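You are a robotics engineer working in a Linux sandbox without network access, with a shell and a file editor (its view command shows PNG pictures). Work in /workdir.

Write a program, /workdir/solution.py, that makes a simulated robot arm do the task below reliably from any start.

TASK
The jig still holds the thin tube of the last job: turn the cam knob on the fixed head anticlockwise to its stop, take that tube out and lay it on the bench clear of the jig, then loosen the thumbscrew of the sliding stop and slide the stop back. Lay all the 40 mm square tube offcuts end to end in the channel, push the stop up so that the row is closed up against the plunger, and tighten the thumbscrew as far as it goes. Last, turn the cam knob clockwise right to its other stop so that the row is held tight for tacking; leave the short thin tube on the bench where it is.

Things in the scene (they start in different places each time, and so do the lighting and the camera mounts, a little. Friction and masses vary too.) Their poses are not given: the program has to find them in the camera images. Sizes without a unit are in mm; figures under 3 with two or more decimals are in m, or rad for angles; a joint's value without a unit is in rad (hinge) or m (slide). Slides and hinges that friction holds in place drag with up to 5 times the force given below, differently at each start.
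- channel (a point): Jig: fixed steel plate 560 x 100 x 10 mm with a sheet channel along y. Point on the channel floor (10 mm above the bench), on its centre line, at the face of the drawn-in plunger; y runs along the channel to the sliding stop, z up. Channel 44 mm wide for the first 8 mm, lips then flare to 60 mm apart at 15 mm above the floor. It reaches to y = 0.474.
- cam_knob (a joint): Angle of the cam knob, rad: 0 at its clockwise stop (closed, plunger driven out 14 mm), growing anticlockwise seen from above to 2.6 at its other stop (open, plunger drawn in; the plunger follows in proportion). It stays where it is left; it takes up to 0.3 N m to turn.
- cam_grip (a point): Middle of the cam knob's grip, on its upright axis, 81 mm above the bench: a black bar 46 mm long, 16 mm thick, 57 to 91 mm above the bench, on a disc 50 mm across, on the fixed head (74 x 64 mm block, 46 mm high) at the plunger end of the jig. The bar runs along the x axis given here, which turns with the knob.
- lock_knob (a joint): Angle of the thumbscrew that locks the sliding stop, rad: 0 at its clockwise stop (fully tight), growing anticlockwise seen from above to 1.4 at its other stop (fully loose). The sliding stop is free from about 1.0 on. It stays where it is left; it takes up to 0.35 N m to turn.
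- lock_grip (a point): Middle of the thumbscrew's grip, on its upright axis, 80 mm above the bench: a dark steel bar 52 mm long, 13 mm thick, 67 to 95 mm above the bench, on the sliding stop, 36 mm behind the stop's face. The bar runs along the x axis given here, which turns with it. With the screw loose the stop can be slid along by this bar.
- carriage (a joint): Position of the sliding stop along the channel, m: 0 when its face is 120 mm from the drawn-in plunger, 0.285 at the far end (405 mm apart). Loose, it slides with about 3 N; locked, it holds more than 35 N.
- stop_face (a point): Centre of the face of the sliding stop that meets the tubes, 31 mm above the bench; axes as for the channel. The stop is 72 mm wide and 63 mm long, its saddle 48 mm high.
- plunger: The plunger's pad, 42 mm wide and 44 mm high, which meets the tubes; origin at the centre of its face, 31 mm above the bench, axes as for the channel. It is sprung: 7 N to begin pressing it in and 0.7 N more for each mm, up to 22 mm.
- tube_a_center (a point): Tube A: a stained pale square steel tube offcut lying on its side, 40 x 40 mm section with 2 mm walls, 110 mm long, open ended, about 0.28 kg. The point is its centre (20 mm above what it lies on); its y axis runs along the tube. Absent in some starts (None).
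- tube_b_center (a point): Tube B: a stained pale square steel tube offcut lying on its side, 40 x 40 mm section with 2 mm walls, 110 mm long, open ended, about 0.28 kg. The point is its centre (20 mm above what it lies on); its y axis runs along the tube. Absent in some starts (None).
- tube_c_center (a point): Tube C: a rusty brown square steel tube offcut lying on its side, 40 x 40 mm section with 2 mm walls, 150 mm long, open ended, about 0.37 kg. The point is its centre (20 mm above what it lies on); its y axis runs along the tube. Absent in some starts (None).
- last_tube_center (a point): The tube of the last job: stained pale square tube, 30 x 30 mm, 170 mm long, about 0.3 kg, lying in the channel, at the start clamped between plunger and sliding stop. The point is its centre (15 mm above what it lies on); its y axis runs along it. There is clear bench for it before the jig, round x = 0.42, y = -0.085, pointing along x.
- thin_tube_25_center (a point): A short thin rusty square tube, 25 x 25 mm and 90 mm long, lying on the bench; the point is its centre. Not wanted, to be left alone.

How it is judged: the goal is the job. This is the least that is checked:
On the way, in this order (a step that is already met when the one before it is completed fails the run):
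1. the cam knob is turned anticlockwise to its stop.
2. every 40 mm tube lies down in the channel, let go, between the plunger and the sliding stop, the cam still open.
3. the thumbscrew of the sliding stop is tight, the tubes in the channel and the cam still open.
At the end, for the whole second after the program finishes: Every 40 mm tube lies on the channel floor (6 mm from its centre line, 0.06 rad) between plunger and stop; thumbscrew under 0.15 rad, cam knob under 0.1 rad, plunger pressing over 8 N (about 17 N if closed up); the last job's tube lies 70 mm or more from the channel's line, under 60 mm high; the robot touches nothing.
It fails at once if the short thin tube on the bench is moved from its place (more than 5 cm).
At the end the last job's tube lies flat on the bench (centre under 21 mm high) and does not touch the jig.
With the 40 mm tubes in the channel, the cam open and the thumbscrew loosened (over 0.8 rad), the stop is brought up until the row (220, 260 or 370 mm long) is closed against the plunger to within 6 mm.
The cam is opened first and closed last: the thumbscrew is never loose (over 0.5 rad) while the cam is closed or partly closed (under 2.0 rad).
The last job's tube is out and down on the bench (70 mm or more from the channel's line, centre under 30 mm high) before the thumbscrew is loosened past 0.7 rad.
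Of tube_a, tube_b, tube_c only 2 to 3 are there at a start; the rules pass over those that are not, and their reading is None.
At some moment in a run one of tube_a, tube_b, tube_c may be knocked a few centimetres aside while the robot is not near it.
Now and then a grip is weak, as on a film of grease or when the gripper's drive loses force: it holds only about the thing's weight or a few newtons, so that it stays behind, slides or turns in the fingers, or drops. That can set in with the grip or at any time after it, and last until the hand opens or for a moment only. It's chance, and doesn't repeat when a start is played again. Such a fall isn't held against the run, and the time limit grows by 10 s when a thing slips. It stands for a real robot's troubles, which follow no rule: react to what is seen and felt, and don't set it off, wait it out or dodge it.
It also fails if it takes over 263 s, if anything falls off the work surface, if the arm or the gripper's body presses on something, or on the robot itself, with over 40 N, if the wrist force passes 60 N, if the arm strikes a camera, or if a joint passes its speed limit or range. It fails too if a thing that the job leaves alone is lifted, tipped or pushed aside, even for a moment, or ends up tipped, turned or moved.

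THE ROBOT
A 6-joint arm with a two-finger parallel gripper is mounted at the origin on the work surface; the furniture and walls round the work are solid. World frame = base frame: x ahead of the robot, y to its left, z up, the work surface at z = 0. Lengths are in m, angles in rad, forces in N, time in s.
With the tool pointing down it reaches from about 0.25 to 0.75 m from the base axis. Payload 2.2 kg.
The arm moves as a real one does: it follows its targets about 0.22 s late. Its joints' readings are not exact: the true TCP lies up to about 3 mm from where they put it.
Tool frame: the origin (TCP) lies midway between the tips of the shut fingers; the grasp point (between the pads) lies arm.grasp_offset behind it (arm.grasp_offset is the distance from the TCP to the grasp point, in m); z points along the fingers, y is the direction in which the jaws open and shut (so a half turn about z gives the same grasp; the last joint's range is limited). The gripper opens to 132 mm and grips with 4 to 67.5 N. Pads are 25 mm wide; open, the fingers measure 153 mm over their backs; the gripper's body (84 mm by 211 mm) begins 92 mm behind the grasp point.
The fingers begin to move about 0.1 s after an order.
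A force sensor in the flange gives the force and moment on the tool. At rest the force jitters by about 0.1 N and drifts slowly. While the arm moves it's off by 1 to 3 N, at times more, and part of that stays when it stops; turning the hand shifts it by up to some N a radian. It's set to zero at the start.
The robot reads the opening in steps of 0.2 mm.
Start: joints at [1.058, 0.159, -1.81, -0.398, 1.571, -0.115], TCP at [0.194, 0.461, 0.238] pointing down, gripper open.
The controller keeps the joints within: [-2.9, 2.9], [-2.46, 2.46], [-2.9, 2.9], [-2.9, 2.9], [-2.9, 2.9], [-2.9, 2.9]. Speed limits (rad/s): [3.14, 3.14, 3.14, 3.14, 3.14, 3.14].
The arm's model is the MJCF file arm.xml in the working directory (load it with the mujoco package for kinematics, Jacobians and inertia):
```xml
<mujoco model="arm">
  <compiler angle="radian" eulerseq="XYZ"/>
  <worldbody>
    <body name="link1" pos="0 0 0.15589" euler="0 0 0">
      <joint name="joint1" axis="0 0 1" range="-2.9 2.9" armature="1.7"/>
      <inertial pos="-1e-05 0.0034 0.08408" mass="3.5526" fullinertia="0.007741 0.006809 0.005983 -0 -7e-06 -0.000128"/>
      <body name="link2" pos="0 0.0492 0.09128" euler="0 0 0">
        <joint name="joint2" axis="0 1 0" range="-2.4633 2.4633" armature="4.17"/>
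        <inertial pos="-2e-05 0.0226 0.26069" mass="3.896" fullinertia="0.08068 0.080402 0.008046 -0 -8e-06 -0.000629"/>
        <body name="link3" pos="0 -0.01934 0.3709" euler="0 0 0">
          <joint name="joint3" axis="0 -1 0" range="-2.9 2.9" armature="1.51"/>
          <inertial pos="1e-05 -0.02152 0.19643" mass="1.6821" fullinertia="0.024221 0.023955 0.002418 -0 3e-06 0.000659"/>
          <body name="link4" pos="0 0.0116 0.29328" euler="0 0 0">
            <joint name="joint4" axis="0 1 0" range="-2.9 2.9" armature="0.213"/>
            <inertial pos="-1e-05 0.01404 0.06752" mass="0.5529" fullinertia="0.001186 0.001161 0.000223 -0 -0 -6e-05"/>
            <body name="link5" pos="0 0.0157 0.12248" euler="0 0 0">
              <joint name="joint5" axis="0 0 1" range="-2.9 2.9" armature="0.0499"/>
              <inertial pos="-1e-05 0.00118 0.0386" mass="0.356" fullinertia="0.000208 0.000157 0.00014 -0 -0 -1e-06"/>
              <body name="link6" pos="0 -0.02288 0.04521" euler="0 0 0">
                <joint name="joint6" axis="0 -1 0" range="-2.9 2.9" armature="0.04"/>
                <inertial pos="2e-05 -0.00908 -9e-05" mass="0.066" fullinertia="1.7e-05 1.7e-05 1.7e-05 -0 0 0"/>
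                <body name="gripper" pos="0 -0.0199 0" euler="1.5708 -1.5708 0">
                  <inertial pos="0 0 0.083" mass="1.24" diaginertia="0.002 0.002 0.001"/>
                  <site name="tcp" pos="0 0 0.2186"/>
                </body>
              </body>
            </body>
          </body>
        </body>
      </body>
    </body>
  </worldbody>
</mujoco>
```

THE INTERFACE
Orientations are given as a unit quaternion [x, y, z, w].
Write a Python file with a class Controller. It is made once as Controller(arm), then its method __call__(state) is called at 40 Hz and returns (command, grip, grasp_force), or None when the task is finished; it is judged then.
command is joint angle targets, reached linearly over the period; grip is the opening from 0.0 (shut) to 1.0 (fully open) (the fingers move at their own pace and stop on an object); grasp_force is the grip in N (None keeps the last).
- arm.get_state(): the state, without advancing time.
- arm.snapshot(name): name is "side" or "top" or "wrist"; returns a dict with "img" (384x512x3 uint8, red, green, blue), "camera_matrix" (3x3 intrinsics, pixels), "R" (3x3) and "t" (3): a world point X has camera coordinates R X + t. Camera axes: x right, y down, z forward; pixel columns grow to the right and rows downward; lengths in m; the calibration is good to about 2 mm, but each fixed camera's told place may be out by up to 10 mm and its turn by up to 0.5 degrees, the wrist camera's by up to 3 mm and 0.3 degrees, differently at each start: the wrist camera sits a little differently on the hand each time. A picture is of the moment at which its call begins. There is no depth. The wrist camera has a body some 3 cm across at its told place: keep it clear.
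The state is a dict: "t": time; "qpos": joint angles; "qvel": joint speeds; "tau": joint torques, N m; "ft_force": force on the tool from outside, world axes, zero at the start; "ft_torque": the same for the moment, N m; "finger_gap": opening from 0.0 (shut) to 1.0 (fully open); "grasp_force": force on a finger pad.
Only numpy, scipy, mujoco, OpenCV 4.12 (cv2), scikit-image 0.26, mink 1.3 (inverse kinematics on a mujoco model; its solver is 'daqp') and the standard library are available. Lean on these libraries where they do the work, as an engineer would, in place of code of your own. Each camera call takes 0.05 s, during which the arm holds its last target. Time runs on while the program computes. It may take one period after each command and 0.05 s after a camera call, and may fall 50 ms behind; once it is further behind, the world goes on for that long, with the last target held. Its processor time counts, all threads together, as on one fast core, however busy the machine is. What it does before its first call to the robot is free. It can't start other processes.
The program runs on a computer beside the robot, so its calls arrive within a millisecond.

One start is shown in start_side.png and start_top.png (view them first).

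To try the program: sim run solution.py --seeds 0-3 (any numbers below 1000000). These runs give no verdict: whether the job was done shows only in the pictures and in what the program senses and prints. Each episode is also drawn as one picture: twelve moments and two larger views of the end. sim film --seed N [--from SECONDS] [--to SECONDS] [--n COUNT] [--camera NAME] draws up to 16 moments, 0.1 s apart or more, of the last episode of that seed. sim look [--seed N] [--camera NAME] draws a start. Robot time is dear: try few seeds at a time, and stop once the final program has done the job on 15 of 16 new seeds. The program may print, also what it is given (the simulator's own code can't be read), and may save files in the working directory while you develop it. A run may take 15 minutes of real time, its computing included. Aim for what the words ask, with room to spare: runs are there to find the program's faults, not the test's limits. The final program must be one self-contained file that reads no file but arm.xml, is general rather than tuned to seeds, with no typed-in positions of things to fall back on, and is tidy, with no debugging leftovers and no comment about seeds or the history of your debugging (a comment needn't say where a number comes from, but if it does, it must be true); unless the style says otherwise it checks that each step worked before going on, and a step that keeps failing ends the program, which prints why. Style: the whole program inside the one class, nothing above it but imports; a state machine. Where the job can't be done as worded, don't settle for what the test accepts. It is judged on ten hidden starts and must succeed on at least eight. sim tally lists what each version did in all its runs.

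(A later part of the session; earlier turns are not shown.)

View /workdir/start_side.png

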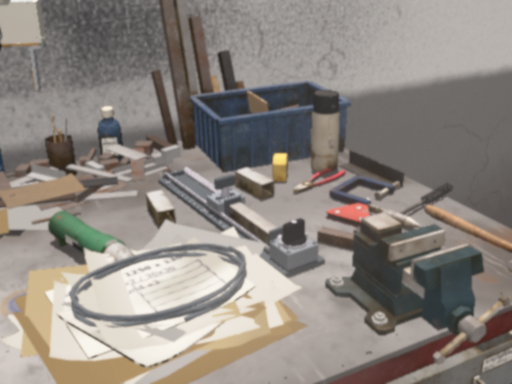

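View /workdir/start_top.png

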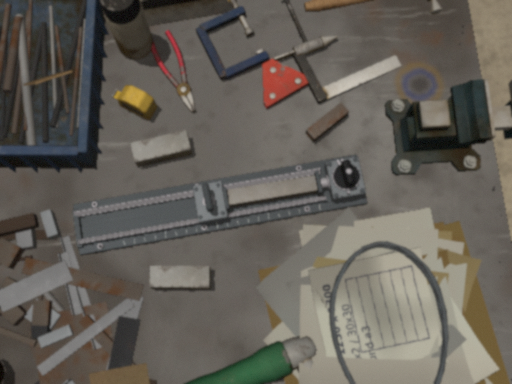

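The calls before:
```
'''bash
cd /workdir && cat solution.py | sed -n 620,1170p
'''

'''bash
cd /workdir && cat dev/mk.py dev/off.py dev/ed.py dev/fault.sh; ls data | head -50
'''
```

```text
        self.reach_task.set_target(mink.SE3.from_rotation_and_translation(down, self.pose[:3]))
        for _ in range(2):
            step = mink.solve_ik(self.configuration, [self.reach_task], 1.0, "daqp", damping=1e-6)
            self.configuration.integrate_inplace(step, 1.0)
        return self.configuration.q - self.joint_error

    def free_yaw(self, position):
        """The hand's yaw with joint 6 in the middle of its range."""
        return np.arctan2(position[1], position[0]) - 0.06

    def hand_yaw(self, position, heading):
        """Of the hand's yaws along a heading, the nearest one that the wrist allows."""
        yaws = self.wrap_half(heading) + np.array([-np.pi, 0.0, np.pi])
        yaws = yaws[np.abs(yaws - self.free_yaw(position)) <= self.WRIST_RANGE]
        return yaws[np.argmin(np.abs(yaws - self.pose[3]))]

    def wait(self, seconds):
        for _ in range(round(seconds / self.DT)):
            self.check_hold()
            yield

    def settle(self):
        """Wait for the arm to catch up with its target."""
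        yield from self.wait(0.15)
        for _ in range(round(0.7 / self.DT)):
            if np.linalg.norm((self.hand - self.pose) * [1, 1, 1, 0.1]) < 0.0005:
                return
            yield from self.wait(self.DT)

    def move(self, goal, speed=0.3, spin=1.5):
        """Move smoothly along a straight line through free air."""
        start, goal = self.pose.copy(), np.array(goal, float)
        if not self.REACH[0] < np.hypot(*goal[:2]) < self.REACH[1]:
            raise self.Setback("the place is out of reach")
        distance, turn = np.linalg.norm(goal[:3] - start[:3]), abs(goal[3] - start[3])
        seconds = max(1.5 * distance / speed, 1.5 * turn / spin, 2.2 * np.sqrt(distance), 0.9 * np.sqrt(turn))
        steps = int(seconds / self.DT) + 1
        for share in np.arange(1, steps + 1) / steps:
            if np.linalg.norm(self.force) > 28.0:
                self.pose = self.hand.copy()
                raise self.Setback("the hand ran into something")
            self.pose = start + (goal - start) * share * share * (3 - 2 * share)
            yield from self.wait(self.DT)

    def rise(self):
        if self.pose[2] < self.SAFE_Z - 0.001:
            yield from self.move([*self.pose[:2], self.SAFE_Z, self.pose[3]], speed=0.2)

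    def travel(self, goal, gap):
        """Go to a pose above the work without sweeping through it, setting the jaws on the way."""
        yield from self.rise()
        self.gap = gap
        yield from self.move(goal)

    def descend(self, z, creep_for=0.0):
        """Go slowly down to a height, feeling for contact; returns whether it came."""
        yield from self.settle()
        self.zero_force()
        while self.hand[2] > z + 0.001 and self.pose[2] > z - 0.004:
            if self.force[2] > 7.0 or np.linalg.norm(self.force) > 15.0:
                self.pose[2] = self.hand[2] + 0.001
                return True
            if self.pose[2] > z:
                self.pose[2] = max(z, self.pose[2] - (0.03 if self.pose[2] > z + creep_for else 0.015) * self.DT)
            else:
                self.pose[2] -= 0.002 * self.DT
            yield from self.wait(self.DT)
        self.pose[2] = z
        return False

    def squeeze(self, force):
        """Close the jaws lightly, let the hand centre itself, then grip; returns the gap."""
        self.zero_force()
        self.gap, self.grip_force = 0.0, self.LIGHT_GRIP
        yield from self.wait(0.2)
        gaps = []
        for _ in range(round(2.0 / self.DT)):
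            gaps.append(self.finger_gap)
            pushed = np.linalg.norm(self.force)
            if len(gaps) > 4 and abs(gaps[-5] - gaps[-1]) < 0.0003 and pushed < 15.0:
                if self.grip_force >= force:
                    break
                self.grip_force = min(self.grip_force + 6.0, force)
            if pushed > 35.0:
                raise self.Setback("the fingers closed off centre on something that won't move")
            self.give_way(np.diag([2.0, 2.0, 1.0]))
            yield
        self.grip_force = force
        yield from self.wait(0.1)
        return self.finger_gap

    def open_jaws(self, gap):
        self.gap = gap
        for _ in range(round(1.0 / self.DT)):
            if self.finger_gap > gap - 0.002:
                return
            yield

    # ------------------------------------------------------------------ finding things

    def find_jig(self, shot):
        """Rough jig pose from the top camera, by matching a sketch of the loaded jig at every yaw."""
        cell, size = 0.004, 300
        x, y = np.meshgrid(np.arange(-64, 65) / 1000, np.arange(-96, 497) / 1000)
        sketch = np.zeros(x.shape, np.float32)
        for inner, outer, start, end, shade in ((0.0, 0.050, -0.082, 0.478, -0.3),      # plate
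                                                (0.022, 0.031, 0.0, 0.474, 0.15),       # lips
                                                (0.0, 0.037, -0.077, -0.013, 0.15),     # head
                                                (0.0, 0.015, 0.014, 0.183, 0.4),        # last job's tube
                                                (0.0, 0.036, 0.191, 0.246, 0.1)):       # stop
            sketch[(inner <= abs(x)) & (abs(x) <= outer) & (start < y) & (y < end)] = shade
        sketch[np.hypot(x, y - self.cam.y) < 0.025] = -0.9
        sketch = (cv2.GaussianBlur(sketch, (0, 0), 3.0) - cv2.GaussianBlur(sketch, (0, 0), 26.0))[::4, ::4]

        log = np.log(shot["img"].mean(2, dtype=np.float32) + 20)
        log = cv2.GaussianBlur(log, (0, 0), 0.7) - cv2.GaussianBlur(log, (0, 0), 14.0)
        grain = np.float32(0.05 * (-1.0) ** np.indices((size, size)).sum(0))    # so that blank areas match nothing
        projection = shot["camera_matrix"] @ np.c_[shot["R"], shot["t"]]
        middle = np.linalg.solve(projection[:, [0, 1, 3]], [*shot["camera_matrix"][:2, 2], 1.0])

        def match(yaw):
            frame = self.rigid([*(middle[:2] / middle[2]), 0.0, 0.0, 0.0, yaw])
            corner = np.full(2, -size * cell / 2)
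            plan = self.rectify(log, projection @ frame, corner, cell, (size, size), 0.025)
            scores = cv2.matchTemplate(plan + grain, sketch, cv2.TM_CCOEFF_NORMED)
            _, score, _, spot = cv2.minMaxLoc(scores)
            origin = frame @ [*(corner + cell * np.array(spot) - [x[0, 0], y[0, 0]]), 0.0, 1.0]
            return score, origin[0], origin[1], yaw

        rough = max(map(match, np.radians(np.arange(-180, 180, 3))))[3]
        score, *pose = max(map(match, rough + np.radians(np.arange(-2.5, 2.6, 0.5))))
        if score < 0.42:
            raise self.Setback("the top camera does not show the jig")
        return np.array(pose)

    def look(self):
        """Take a wrist picture, once the arm has nearly come to rest."""
        yield from self.wait(0.3)
        state = self.arm.get_state()
        shot = self.arm.snapshot("wrist")
        yield
        told = np.r_[np.c_[shot["R"], shot["t"]], [[0, 0, 0, 1]]]
        view = SimpleNamespace(image=shot["img"], matrix=shot["camera_matrix"], joints=state["qpos"].copy(),
                               mount=told @ self.tool_frame(state["qpos"]))
        view.clear = self.clear_of_hand(view, state["finger_gap"] * self.FULL_GAP)
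        view.edges = self.edge_field(view.image, view.clear)
        return view

    def clear_of_hand(self, view, gap):
        """Mask of the pixels that neither the fingers nor the gripper's body hide."""
        parts = [[(x, y, -0.1035) for x in (-0.06, 0.016) for y in (-0.13, 0.13)]]
        for side in (-1, 1):
            parts.append([(x, side * (gap / 2 + out), z) for x in (-0.015, 0.015) for out, z in (
                (-0.002, 0.002), (0.012, 0.002), (-0.002, -0.104), (0.022, -0.104))])
        clear = np.ones(view.image.shape[:2], np.uint8)
        projection = view.matrix @ (self.rigid(self.mount_error) @ view.mount)[:3]
        for corners in parts:
            pixels = self.project(projection, np.array(corners))
            cv2.fillConvexPoly(clear, cv2.convexHull(np.round(pixels).astype(np.int32)), 0)
        return clear.astype(np.float32)

    def projection(self, view, mount_error=None, joint_error=None):
        """World-to-pixel matrix of a wrist picture."""
        mount_error = self.mount_error if mount_error is None else mount_error
        joint_error = self.joint_error if joint_error is None else joint_error
        tool = self.tool_frame(view.joints + joint_error)
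        return view.matrix @ (self.rigid(mount_error) @ view.mount @ np.linalg.inv(tool))[:3]

    def calibrate(self, views, radius):
        """Spot the jig's bolts and the cam's cap, then fit jig pose, camera mount and joint errors to them."""
        cell = 0.0004
        ring = self.disc_pattern(cell, 0.007, {0.0054: 1.0, 0.0026: -0.6})
        cap = self.disc_pattern(cell, 0.007, {0.0045: 1.0})
        reach = round(radius / cell) + len(ring) // 2
        for view in views:
            projection = self.projection(view)
            log = np.log(view.image.mean(2, dtype=np.float32) + 10)
            for landmark, pattern in [(bolt, ring) for bolt in self.BOLTS] + [(self.CAM_CAP, cap)]:
                corner = self.from_jig(*landmark[:2]) - reach * cell
                patch = self.rectify(log, projection, corner, cell, (2 * reach + 1,) * 2, landmark[2])
                _, match, _, spot = cv2.minMaxLoc(cv2.matchTemplate(patch, pattern, cv2.TM_CCOEFF_NORMED))
                point = np.array([*(corner + (np.array(spot) + len(ring) // 2) * cell), landmark[2]])
                pixel = self.project(projection, point)
                if match > 0.8 and self.sample(view.clear, *pixel.reshape(2, 1, 1)).item() > 0.99:
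                    self.sightings.append((view, landmark, pixel))
        if len(self.sightings) < 6:
            return
        seen = {id(view): view for view, _, _ in self.sightings}
        landmarks, pixels = (np.array([sighting[i] for sighting in self.sightings]) for i in (1, 2))

        def misfit(x):
            cameras = {key: self.projection(view, x[3:9], x[9:]) for key, view in seen.items()}
            points = Rotation.from_euler("z", x[2]).apply(landmarks) + [x[0], x[1], 0.0]
            rays = np.einsum("nij,nj->ni", [cameras[id(view)] for view, _, _ in self.sightings],
                             np.c_[points, np.ones(len(points))])
            return np.r_[(rays[:, :2] / rays[:, 2:] - pixels).ravel() / 0.25,
                         x[3:6] / 0.002, x[6:9] / 0.003, x[9:14] / 0.002, x[14] / 0.01]

        x = np.r_[self.jig, self.mount_error, self.joint_error]
        x = least_squares(misfit, x, loss="soft_l1", x_scale=0.001, max_nfev=25).x
        self.jig, self.mount_error, self.joint_error = x[:3], x[3:9], x[9:]

    def measure_knob(self, knob, views):
        """Update a knob's angle, and for the thumbscrew its place along the channel."""
        if knob is self.cam:
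            self.calibrate(views, 0.004)
        else:
            self.measure_stop(views)
        angles = np.arange(-0.1, knob.travel + 0.1, 0.01)
        poses = np.tile([*self.from_jig(0.0, knob.y), knob.z, 0.0, 0.0, 0.0], (len(angles), 1))
        poses[:, 3] = self.jig[2] + angles
        scores = self.edge_score(views, self.box_outline(knob.size), poses, blur=0.7)
        knob.angle = float(np.clip(angles[np.argmax(scores)], 0.0, knob.travel))

    def measure_stop(self, views):
        """Find the sliding stop along the channel by its saddle's top and the four screws in it."""
        points, tangents, _ = self.box_outline((*self.SADDLE[:2], 0.0))
        points, tangents = points[tangents[:, 1] == 0], tangents[tangents[:, 1] == 0]
        turn = np.linspace(0, 2 * np.pi, 12, endpoint=False)
        circle = np.c_[np.cos(turn), np.sin(turn), 0 * turn]
        for x in (-0.027, 0.027):
            for y in (-0.021, 0.021):
                points = np.r_[points, [x, y, 0.0] + 0.0038 * circle]
                tangents = np.r_[tangents, np.cross([0, 0, 1], circle)]
        outline = points, tangents, np.tile([0.0, 0.0, 1.0], (len(points), 2, 1))
        faces = np.arange(self.STOP_RANGE[0] - 0.003, self.STOP_RANGE[1] + 0.003, 0.0002)
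        poses = np.array([[*self.from_jig(0.0, y), self.SADDLE[2], self.jig[2], 0.0, 0.0]
                          for y in faces + self.SADDLE_BEHIND_FACE])
        scores = self.edge_score(views, outline, poses)
        if scores.max() < 0.35:
            self.lock.y = None
            raise self.Setback("the sliding stop is not to be seen")
        self.lock.y = faces[np.argmax(scores)] + self.LOCK_BEHIND_FACE

    def find_tubes(self, views):
        """List the tubes in and round the jig, the offcuts in their order along it."""
        bare_floor = np.array([*self.from_jig(0.0, 0.36), self.FLOOR_Z, self.jig[2] + np.pi / 2, 0.0, 0.0])
        self.floor_tint += self.tint(views, bare_floor, (0.16, 0.03, 0.0))
        found = self.search(views, self.LAST_TUBE, self.from_jig(0.0, self.stop_face() / 2), 0.03, [self.FLOOR_Z])
        if not found:
            raise self.Setback("the last job's tube is not to be seen in the channel")
        self.last_tube, self.offcuts = found[0], []
        self.add_offcuts(views, self.MIN_SCORE)
        if len(self.offcuts) < 2:
            raise self.Setback(f"only {len(self.offcuts)} of the 40 mm offcuts can be seen")
        self.offcuts.sort(key=lambda tube: self.to_jig(tube.pose)[1])
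        self.bystanders = self.search(views, self.THIN_TUBE, self.from_jig(0.0, 0.22), 0.36, [0.0], count=3,
                                      avoid=[self.last_tube, *self.offcuts])[:1]

    def add_offcuts(self, views, least):
        """Add the offcuts on the bench that are not yet known; returns whether there were any."""
        before = len(self.offcuts)
        candidates = [tube for size in (self.PALE_OFFCUT, self.RUSTY_OFFCUT)
                      for tube in self.search(views, size, self.from_jig(0.0, 0.22), 0.33, [0.0], 4, least=least)
                      if (self.tint(views, tube.pose, size) > self.RUSTY_TINT) == (size == self.RUSTY_OFFCUT)]
        for tube in sorted(candidates, key=lambda tube: -tube.score):
            alike = sum(other.size == tube.size for other in self.offcuts)
            known = [self.last_tube, *self.offcuts]
            if alike < self.OFFCUTS.count(tube.size) and not self.clashes(tube.pose, tube.size, known):
                self.offcuts.append(tube)
        return len(self.offcuts) > before

    def find_coloured(self, views, strong, weak, excess, z):
        """Outline, at a height, of the largest thing with one colour channel well above another; None if absent."""
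        cell, corner, shape = 0.004, self.from_jig(0.0, 0.22) - 0.5, (250, 250)
        coloured, open_air = np.zeros(shape, bool), np.zeros(shape, bool)
        for view in views:
            image = cv2.GaussianBlur(view.image, (0, 0), 1.5).astype(np.float32) + 10
            ratio = np.log(image[..., strong] / image[..., weak])
< truncated lines 270-274 >
...PROX_SIMPLE)
        if not contours:
            return None
        return np.float32(corner + cell * cv2.convexHull(max(contours, key=cv2.contourArea))[:, 0])

    def clashes(self, pose, size, tubes):
        """Whether a box seen at a pose is really one of the given tubes."""
        core = (size[0] * 0.5, size[1] * 0.3)
        return any(self.overlap(pose, core, tube.pose, (tube.size[0] * 0.7, tube.size[1] * 0.7))
                   and abs(pose[2] - tube.pose[2]) < 0.018 for tube in tubes)

    def inspect(self, tube):
        """Look at a tube from two sides and update its pose; look again if it has moved, or is not seen."""
        others = [other for other in [self.last_tube, *self.offcuts] if other is not tube]
        bases = [0.0, self.FLOOR_Z, self.LIP_Z, 0.04]
        near = [(-0.06, -0.06), (-0.01, 0.06)]
        centre = tube.pose[:2].copy()
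        views = yield from self.look_round(tube, near, self.SAFE_Z)
        found = self.search(views, tube.size, centre, 0.09, bases, count=3, avoid=others)
        if not found:
            views += yield from self.look_round(tube, [(-0.08, -0.10), (0.05, 0.10), (-0.08, 0.05)], 0.24)
            found = self.search(views, tube.size, centre, 0.2, bases, 3, others, self.MIN_HIDDEN_SCORE)
        if not found:
            raise self.Setback("a tube is not to be seen where it should be")
        tube.pose = found[0].pose
        if np.linalg.norm(tube.pose[:2] - centre) > 0.03:
            views += yield from self.look_round(tube, near, self.SAFE_Z)
            found = self.search(views, tube.size, tube.pose[:2], 0.06, bases, 3, others, self.MIN_HIDDEN_SCORE)
            if not found:
                raise self.Setback("a tube that has moved cannot be made out")
            tube.pose = found[0].pose

    def look_round(self, tube, offsets, z):
        """Pictures with the hand at (along, across) offsets from where a tube is thought to be."""
        yaw, views = self.hand_yaw(tube.pose, tube.pose[3]), []
        spots = [tube.pose[:2] + along * self.direction(yaw) + across * self.direction(yaw + np.pi / 2)
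                 for along, across in offsets]
        for spot in sorted(spots, key=lambda spot: np.linalg.norm(spot - self.pose[:2])):
            spot *= np.clip(np.linalg.norm(spot), self.REACH[0] + 0.06, self.REACH[1] - 0.03) / np.linalg.norm(spot)
            yield from self.travel([*spot, z, yaw], 0.0)
            views.append((yield from self.look()))
        return views

    def settle_doubts(self):
        for tube in self.offcuts:
            if tube.in_doubt:
                tube.in_doubt = False
                yield from self.inspect(tube)

    def inspect_row(self):
        """Confirm the offcuts in the channel from two pictures of the whole row."""
        views = []
        for across, along in ((-0.13, 0.02), (-0.01, -0.02)):
            spot = self.from_jig(across, self.row_length() / 2 + along)
            yield from self.travel([*spot, self.SAFE_Z, self.jig[2]], 0.0)
            views.append((yield from self.look()))
        for tube in self.offcuts:
            flat = np.r_[tube.pose[:2], self.slot(tube)[2:], 0.0, 0.0]
            pose, score = self.fit(views, self.box_outline(tube.size), flat, [0.003, 0.003, 0.0015, 0.03, 0, 0])
            if score > self.SURE_SCORE and self.tint(views, pose, tube.size) > self.PALE_TINT:
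                tube.pose = pose
            else:
                yield from self.inspect(tube)

    def search(self, views, size, centre, radius, bases, count=1, avoid=(), least=MIN_SCORE):
        """Tubes of a size near a point, best first: level on a base height or, given several bases, tilted."""

        def plausible(pose):
            return self.tint(views, pose, size) > self.PALE_TINT and not self.clashes(pose, size, avoid)

        guesses = [guess for base in bases for guess in self.rectangles(views, size, centre, radius, base, 2 * count)]
        guesses = [pose for _, pose in sorted(guesses, key=lambda guess: -guess[0]) if plausible(pose)]
        outline, found = self.box_outline(size), []
        for rank, guess in enumerate(guesses[:max(count, len(bases))]):
            found.append(self.fit(views, outline, guess, [0.004, 0.004, 0.0015, 0.06, 0, 0]))
            if len(bases) > 1 and rank < 3:
                pose, _ = self.fit(views, outline, guess, [0.015, 0.015, 0.018, 0.15, 0.45, 0.7], blur=1.5)
                pose, score = self.fit(views, outline, pose, [0.003, 0.003, 0.005, 0.03, 0.08, 0.15])
                found.append((pose, score - self.TILT_PENALTY))
        return [SimpleNamespace(size=size, pose=pose, score=score, in_doubt=False, on_bench=None)
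                for pose, score in sorted(found, key=lambda match: -match[1]) if score > least and plausible(pose)]

    def tint(self, views, pose, size):
        """How much warmer in colour than the channel floor a box's top face is (log of red over blue)."""
        face = [(x * size[0], y * size[1], size[2] / 2) for x in np.linspace(-0.42, 0.42, 12) for y in (-0.3, 0, 0.3)]
        points = Rotation.from_euler("ZYX", pose[3:]).apply(face)[None] + pose[:3]
        tints = []
        for view in views:
            columns, rows = np.moveaxis(self.project(self.projection(view), points), -1, 0)
            colours = self.sample(view.image, columns, rows)[self.sample(view.clear, columns, rows) > 0.99] + 5.0
            tints.extend(np.log(colours[:, 0] / colours[:, 2]))
        return np.median(tints) - self.floor_tint if tints else 0.0

    def rectangles(self, views, size, centre, radius, base, count):
        """The best (score, pose) matches for a box's top face, all pictures laid over each other at its height."""
        cell = 0.002
        half = round((radius + size[0] / 2) / cell) + 2
        shape, corner = (2 * half + 1,) * 2, centre - half * cell
        field, cover = 0.0, 0.0
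        for view in views:
            image, clear = (self.rectify(layer, self.projection(view), corner, cell, shape, base + size[2])
                            for layer in (cv2.GaussianBlur(view.image, (0, 0), 0.7), view.clear))
            field, cover = field + self.edge_field(image, clear), cover + clear
        field = cv2.GaussianBlur(field / np.maximum(cover, min(len(views), 2))[..., None], (0, 0), 0.6)
        length, width = (round(side / cell) for side in size[:2])
        best, headings = np.full(shape, -1.0, np.float32), np.zeros(shape)
        for heading in np.radians(np.arange(0, 180, 3)):
            turn = cv2.getRotationMatrix2D((half, half), np.degrees(heading), 1.0)
            ends = cv2.warpAffine(field @ np.float32([np.cos(2 * heading), np.sin(2 * heading)]), turn, shape)
            sides, ends = cv2.blur(-ends, (length | 1, 1)), cv2.blur(ends, (1, (width - 2) | 1))
            four = [self.shifted(sides, 0, sign * size[1] / cell / 2) for sign in (-1, 1)]
            four += [self.shifted(ends, sign * size[0] / cell / 2, 0) for sign in (-1, 1)]
            score = cv2.warpAffine(sum(four) / 8 + np.minimum.reduce(four) / 2, turn, shape,
                                   flags=cv2.INTER_LINEAR | cv2.WARP_INVERSE_MAP)
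            headings[score > best] = heading
            best = np.maximum(best, score)
        best[np.hypot(*(np.indices(shape) - half)) > radius / cell] = -1.0
        return [(best[row, column], np.array([*(corner + cell * np.array([column, row])), base + size[2] / 2,
                                              headings[row, column], 0.0, 0.0]))
                for row, column in peak_local_max(best, min_distance=10, num_peaks=count, threshold_abs=0.0)]

    def measure_in_hand(self, tube, view):
        """Update how far the held tube has slid along in the fingers, by the top edge of its near end."""
        points, tangents, normals = self.box_outline(tube.size)
        end = (tangents[:, 1] > 0) & (points[:, 0] > 0) & (points[:, 2] > 0)
        slides = np.arange(-0.03, 0.03, 0.0003)
        poses = np.tile([0.0, 0.0, self.hand[2] + tube.above, self.hand[3], 0.0, 0.0], (len(slides), 1))
        poses[:, :2] = self.hand[:2] + np.outer(tube.ahead + slides, self.direction(self.hand[3]))
        scores = self.edge_score([view], (points[end], tangents[end], normals[end]), poses)
        edges = slides[find_peaks(scores, height=0.35, prominence=0.15)[0]]
        if len(edges):
            tube.ahead += edges[np.argmin(np.abs(edges))]

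    # ------------------------------------------------------------------ matching outlines to edges

    def fit(self, views, outline, pose, spans, blur=0.0):
        """The best pose within pose +- spans, and its score."""
        spans = np.array(spans, float)
        free = spans > 0

        def cost(x):
            poses = np.tile(pose, (x.shape[1], 1))
            poses[:, free] = x.T
            return -self.edge_score(views, outline, poses, blur)

        result = differential_evolution(cost, np.c_[pose - spans, pose + spans][free], popsize=12, maxiter=25,
                                        tol=0.003, polish=False, vectorized=True, updating="deferred", rng=0)
        fitted = pose.copy()
        fitted[free] = result.x
        return fitted, -result.fun

    def edge_score(self, views, outline, poses, blur=0.0):
        """For each pose, how well the outline's visible edges lie on edges in the pictures (1 at best)."""
        points, tangents, normals = outline
        turns = Rotation.from_euler("ZYX", poses[:, 3:]).as_matrix()
        world = points @ turns.transpose(0, 2, 1) + poses[:, None, :3]
        onward = world + 0.001 * tangents @ turns.transpose(0, 2, 1)
        total, seen, most = 0.0, 0.0, 0.0
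        for view in views:
            projection = self.projection(view)
            eye = -np.linalg.solve(projection[:, :3], projection[:, 3])
            local_eye = np.einsum("hji,hj->hi", turns, eye - poses[:, :3])
            facing = np.tensordot(local_eye, normals, (1, 2)) > np.einsum("nj,nfj->nf", points, normals)
            weight = facing.any(2) * np.where(normals[:, :, 2].max(1) > 0, 1.0, 0.4)
            pixels = self.project(projection, world)
            step = self.project(projection, onward) - pixels
            doubled = 2 * np.arctan2(step[..., 1], step[..., 0])
            edges = cv2.GaussianBlur(view.edges, (0, 0), blur) if blur else view.edges
            edges, clear = (self.sample(layer, pixels[..., 0], pixels[..., 1]) for layer in (edges, view.clear))
            total = total - (weight * (edges[..., 0] * np.cos(doubled) + edges[..., 1] * np.sin(doubled))).sum(1)
            seen, most = seen + (weight * clear).sum(1), np.maximum(most, weight.sum(1))
        return total / np.maximum(seen, 0.6 * most * min(len(views), 2))

    @staticmethod
    def edge_field(image, clear):
        """Edges of brightness and colour, evened out in strength, as (cos, sin) of twice the gradient's angle."""
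        log = np.log(image.astype(np.float32) + 20)
        layers = cv2.GaussianBlur(np.dstack([log.mean(2), 1.5 * (log[..., 0] - log[..., 2])]), (0, 0), 0.7)
        dx, dy = (cv2.Sobel(layers, cv2.CV_32F, *order, scale=1 / 8) for order in ((1, 0), (0, 1)))
        xx, yy, xy = (dx * dx).sum(2), (dy * dy).sum(2), (dx * dy).sum(2)
        scale = cv2.erode(clear, np.ones((3, 3))) / (cv2.dilate(xx + yy, np.ones((3, 3))) + 0.018 ** 2)
        return np.dstack([(xx - yy) * scale, 2 * xy * scale])

    @staticmethod
    def box_outline(size):
        """Points on a box's twelve edges, with each one's tangent and the normals of its two faces."""
        axes, half = np.eye(3), np.array(size) / 2
        points, tangents, normals = [], [], []
        for along, first, second in ((0, 1, 2), (1, 0, 2), (2, 0, 1)):
            for a in (-axes[first], axes[first]):
                for b in (-axes[second], axes[second]):
                    for share in np.linspace(-0.85, 0.85, (12, 8, 3)[along]):
                        points.append((share * axes[along] + a + b) * half)
                        tangents.append(axes[along])
                        normals.append((a, b))
        return np.array(points), np.array(tangents), np.array(normals)

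    @staticmethod
    def disc_pattern(cell, extent, shades):
        """A template of concentric discs, {radius: shade} from the outside in."""
        steps = np.arange(-round(extent / cell), round(extent / cell) + 1) * cell
        radii = np.hypot(*np.meshgrid(steps, steps))
        pattern = np.zeros(radii.shape, np.float32)
        for radius, shade in shades.items():
            pattern[radii < radius] = shade
        return cv2.GaussianBlur(pattern, (0, 0), 1.5)

    # ------------------------------------------------------------------ geometry

    @staticmethod
    def rectify(image, projection, corner, cell, shape, z):
        """Resample a picture on a level plane; columns run along world x, rows along world y."""
        grid = np.array([[cell, 0, corner[0]], [0, cell, corner[1]], [0, 0, z], [0, 0, 1]])
        return cv2.warpPerspective(image, projection @ grid, shape, flags=cv2.INTER_LINEAR | cv2.WARP_INVERSE_MAP)

    @staticmethod
    def sample(image, columns, rows):
        return cv2.remap(image, columns.astype(np.float32), rows.astype(np.float32), cv2.INTER_LINEAR)

    @staticmethod
    def shifted(image, columns, rows):
        return cv2.warpAffine(image, np.float32([[1, 0, columns], [0, 1, rows]]), image.shape[::-1])

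    @staticmethod
    def project(projection, points):
        rays = points @ projection[:, :3].T + projection[:, 3]
        return rays[..., :2] / np.maximum(rays[..., 2:], 1e-3)

    @staticmethod
    def rigid(vector):
        frame = np.eye(4)
        frame[:3, :3], frame[:3, 3] = Rotation.from_rotvec(vector[3:]).as_matrix(), vector[:3]
        return frame

    @staticmethod
    def direction(angle):
        return np.array([np.cos(angle), np.sin(angle)])

    @staticmethod
    def wrap_half(angle):
        """An angle modulo half a turn, nearest to zero."""
        return (angle + np.pi / 2) % np.pi - np.pi / 2

    def from_jig(self, x, y):
        return self.jig[:2] + x * self.direction(self.jig[2]) + y * self.direction(self.jig[2] + np.pi / 2)

    def to_jig(self, point):
        offset = np.asarray(point[:2]) - self.jig[:2]
        return np.array([offset @ self.direction(self.jig[2]), offset @ self.direction(self.jig[2] + np.pi / 2)])

    @staticmethod
    def footprint(pose, size):
        return cv2.boxPoints(((pose[0], pose[1]), (size[0], size[1]), np.degrees(pose[3])))

    def intrusion(self, pose, size, outline):
        """Root of the area that a box's footprint shares with a convex outline, which may be None."""
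        if outline is None:
            return 0.0
        area, _ = cv2.intersectConvexConvex(1000 * self.footprint(pose, size), 1000 * outline)
        return np.sqrt(max(area, 0.0)) / 1000

    def overlap(self, pose, size, other_pose, other_size):
        return self.intrusion(pose, size, self.footprint(other_pose, other_size)) > 0
```

```text
# builds an instrumented copy of solution.py:  python3 dev/mk.py out.py [last_state] [extra.py]
import sys
src=open('solution.py').read().replace('class Controller:','class Core:')
stop=sys.argv[2] if len(sys.argv)>2 else 'none'
src+='''

import pickle,time,os,copy
np.set_printoptions(precision=4,suppress=True,linewidth=160)
class Controller(Core):
    STOP=%r
    def __init__(s,arm):
        super().__init__(arm); s.rec=dict(views=[],log=[],calls=[]); s.sname=''; s.peak=0; s.lastt=0; s.lost=0
        for n in dir(s):
            if n.startswith('state_'): setattr(s,n,s.wrap(n[6:],getattr(s,n)))
    def P(s,*a): print('%%6.1f'%%s.state['t'],*a)
    def wrap(s,n,f):
        def g():
            if n==s.STOP: return 'done'
            s.P('==',n,'(peak %%.0f N)'%%s.peak); s.sname=n; s.peak=0
            return (yield from f())
        return g
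    def __call__(s,st):
        if 'top' not in s.rec: s.rec['top']=s.arm.snapshot('top')
        try: r=super().__call__(st)
        except Exception:
            import traceback; print(traceback.format_exc()); r=None
        s.peak=max(s.peak,np.linalg.norm(s.force))
        s.rec['log'].append(dict(st,pose=s.pose.copy(),hand=s.hand.copy(),force=s.force.copy(),name=s.sname,gap=s.gap,gf=s.grip_force))
        if r is None or np.linalg.norm(s.force)>57:
            s.rec['cal']=(s.jig,s.mount_error,s.joint_error)
            f='data/r_%%d.pkl'%%(int(s.rec['top']['img'][::4,::4].astype(float).mean()*1000)); pickle.dump(s.rec,open(f,'wb')); print(f,'cal',*s.rec['cal'],len(s.sightings))
        return r
    def look(s):
        v=yield from super().look()
        s.rec['views'].append(dict(image=v.image,matrix=v.matrix,joints=v.joints,mount=v.mount,gap=s.finger_gap,t=s.state['t'],name=s.sname)); v.i=len(s.rec['views'])-1
        return v
    def jp(s,p): return 'xy %%s z %%.1f hd %%.3f p %%.2f r %%.2f'%%(np.round(s.to_jig(p)*1000,1),p[2]*1000,s.wrap_half(p[3]-s.jig[2]-np.pi/2),p[4],p[5])
    def search(s,views,size,*a,**k):
        t=time.process_time(); f=super().search(views,size,*a,**k)
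        s.rec['calls'].append(('search',[v.i for v in views],size,copy.deepcopy(a),copy.deepcopy(k),[(x.pose.copy(),x.score) for x in f]))
        s.P('  search',size[0],'v',views[-1].i,'%%.1fs'%%(time.process_time()-t),' | '.join(s.jp(x.pose)+' s %%.2f'%%x.score for x in f[:4 if s.sname=='survey' else 1])); return f
    def measure_knob(s,k,views):
        super().measure_knob(k,views); s.rec['calls'].append(('knob',[v.i for v in views],k.name,k.y,k.angle))
        s.P('  knob',k.name,'v',views[-1].i,'a %%.2f hand %%.2f face %%.1f'%%(k.angle,(s.hand[3]-s.jig[2]+.2)%%np.pi-.2,s.stop_face()*1000),'off',np.round((s.to_jig(s.hand)-[0,k.y])*1000,1),s.ss if k is s.lock else '')
    def measure_in_hand(s,t,v):
        a,b=t.ahead,t.above; p=0; super().measure_in_hand(t,v); s.rec['calls'].append(('hand',[v.i],t.size,a,b,s.hand.copy()))
        s.P('  inhand v',v.i,'%%.1f %%.1f -> %%.1f %%.1f pitch %%.3f'%%(a*1e3,b*1e3,t.ahead*1e3,t.above*1e3,p)); return p
    def fit(s,views,outline,pose,spans,blur=0.0):
        r=super().fit(views,outline,pose,spans,blur)
        if spans[3]==0.03 and spans[4]==0: s.P('  row v',views[-1].i,s.jp(r[0]),'s %%.2f'%%r[1])
        return r
    def plan_grip(s,t):
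        r=super().plan_grip(t); s.P('  grip',np.round(np.array(r)*1e3,1)); return r
    def measure_stop(s,v):
        f=s.edge_score; keep=[]
        s.edge_score=lambda *a,**k:(keep.append(f(*a,**k)),keep[-1])[1]
        try: super().measure_stop(v)
        finally:
            del s.edge_score; sc=keep[0]; i=np.argmax(sc); s.ss='%%.2f/%%.2f'%%(sc[i],sc[abs(np.arange(len(sc))-i)>20].max())
    def squeeze(s,f):
        n=len(s.rec['log']); r=yield from super().squeeze(f); L=s.rec['log'][n:]
        s.P('  squeeze %%.1fs gap %%.1f gf %%.0f Fmax %%.0f'%%(len(L)*.025,r*1e3,s.state['grasp_force'],max(np.linalg.norm(l['force']) for l in L))); return r
    def stroke(s,k,end,to_stop):
        n=len(s.rec['log']); r=yield from super().stroke(k,end,to_stop); L=s.rec['log'][n:] or s.rec['log'][-1:]
        s.P('  stroke end %%.2f felt %%s at %%.3f drag %%.2f Fmax %%.0f gap %%.1f gf min %%.0f'%%(end,r,(s.hand[3]-s.jig[2]+.2)%%np.pi-.2,np.median([l['ft_torque'][2]-s.torque_zero for l in L]),max(np.linalg.norm(l['force']) for l in L),s.finger_gap*1e3,min(l['grasp_force'] for l in L))); return r
    def descend(s,z,*a,**k):
        r=yield from super().descend(z,*a,**k)
        if r or s.held: s.P('  descend to %%.1f touched %%s at %%.1f'%%(z*1e3,r,s.hand[2]*1e3),np.round(s.force,1))
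        return r
'''%stop
if len(sys.argv)>3: src+=open(sys.argv[3]).read()
open(sys.argv[1],'w').write(src)
import sys,pickle,glob,cv2,numpy as np,time
from types import SimpleNamespace
sys.path.insert(0,'.');from solution import Controller
np.set_printoptions(precision=3,suppress=True,linewidth=170)
def load(f):
    r=pickle.load(open(f,'rb'));c=Controller(None);c.jig,c.mount_error,c.joint_error=r['cal'];V=[]
    for d in r['views']:
        v=SimpleNamespace(**d);v.clear=c.clear_of_hand(v,v.gap);v.edges=c.edge_field(v.image,v.clear);V.append(v)
    S=[v for v in V if v.name=='survey'][-6:];c.floor_tint=c.tint(S,np.r_[c.from_jig(0,.36),.01,c.jig[2]+1.571,0,0],(.16,.03,0))
    return c,V,r
def draw(c,v,size=None,pose=None,k=2,img=None,col=(0,0,255)):
    from scipy.spatial.transform import Rotation
    if img is None: img=cv2.resize((v.image[:,:,::-1]*(.75+.25*v.clear[...,None])).astype('u1'),None,fx=k,fy=k,interpolation=cv2.INTER_CUBIC)
    if size is not None:
        p=c.box_outline(size)[0];p=p[p[:,2]>size[2]/2-1e-6]
        for u in c.project(c.projection(v),Rotation.from_euler('ZYX',pose[3:]).apply(p)+pose[:3]): cv2.circle(img,tuple(np.round((u+.5)*k-.5).astype(int)),1,col,-1)
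    return img
def grid(ims,n,f='m.png'):
    ims=list(ims)
    while len(ims)%n: ims.append(ims[0]*0)
    cv2.imwrite(f,np.vstack([np.hstack(ims[i:i+n]) for i in range(0,len(ims),n)]))
def jp(s,p): return 'xy %s z %.1f hd %.3f p %.2f r %.2f'%(np.round(s.to_jig(p)*1000,1),p[2]*1000,s.wrap_half(p[3]-s.jig[2]-np.pi/2),p[4],p[5])
import re
def sub(old,new,f='solution.py'):
    s=open(f).read(); assert s.count(old)==1,(s.count(old),old); open(f,'w').write(s.replace(old,new))
def meth(name,new,f='solution.py'):
    s=open(f).read(); m=re.search(r'    def %s\(.*?(?=\n\n    (def |@|# ---)|\Z)'%name,s,re.S); assert m,name
    open(f,'w').write(s[:m.start()]+new.strip('\n')+s[m.end():])
# dev/fault.sh name seed 'dict'
(echo "FAULTS=$3"; cat dev/drops.py) > dev/x_$1.txt; python3 dev/mk.py dev/f_$1.py none dev/x_$1.txt; sim run dev/f_$1.py --seeds $2 > dev/f_$1.log
p0.pkl
r_84300.pkl
r_93095.pkl
r_93715.pkl
r_93823.pkl
r_96807.pkl
r_97036.pkl
r_97167.pkl
r_97304.pkl
r_97699.pkl
r_98857.pkl
r_98979.pkl
r_99007.pkl
s1_1611.pkl
s1_1611.pkl.cal
s1_595.pkl
s1_595.pkl.cal
s2_595.pkl
```

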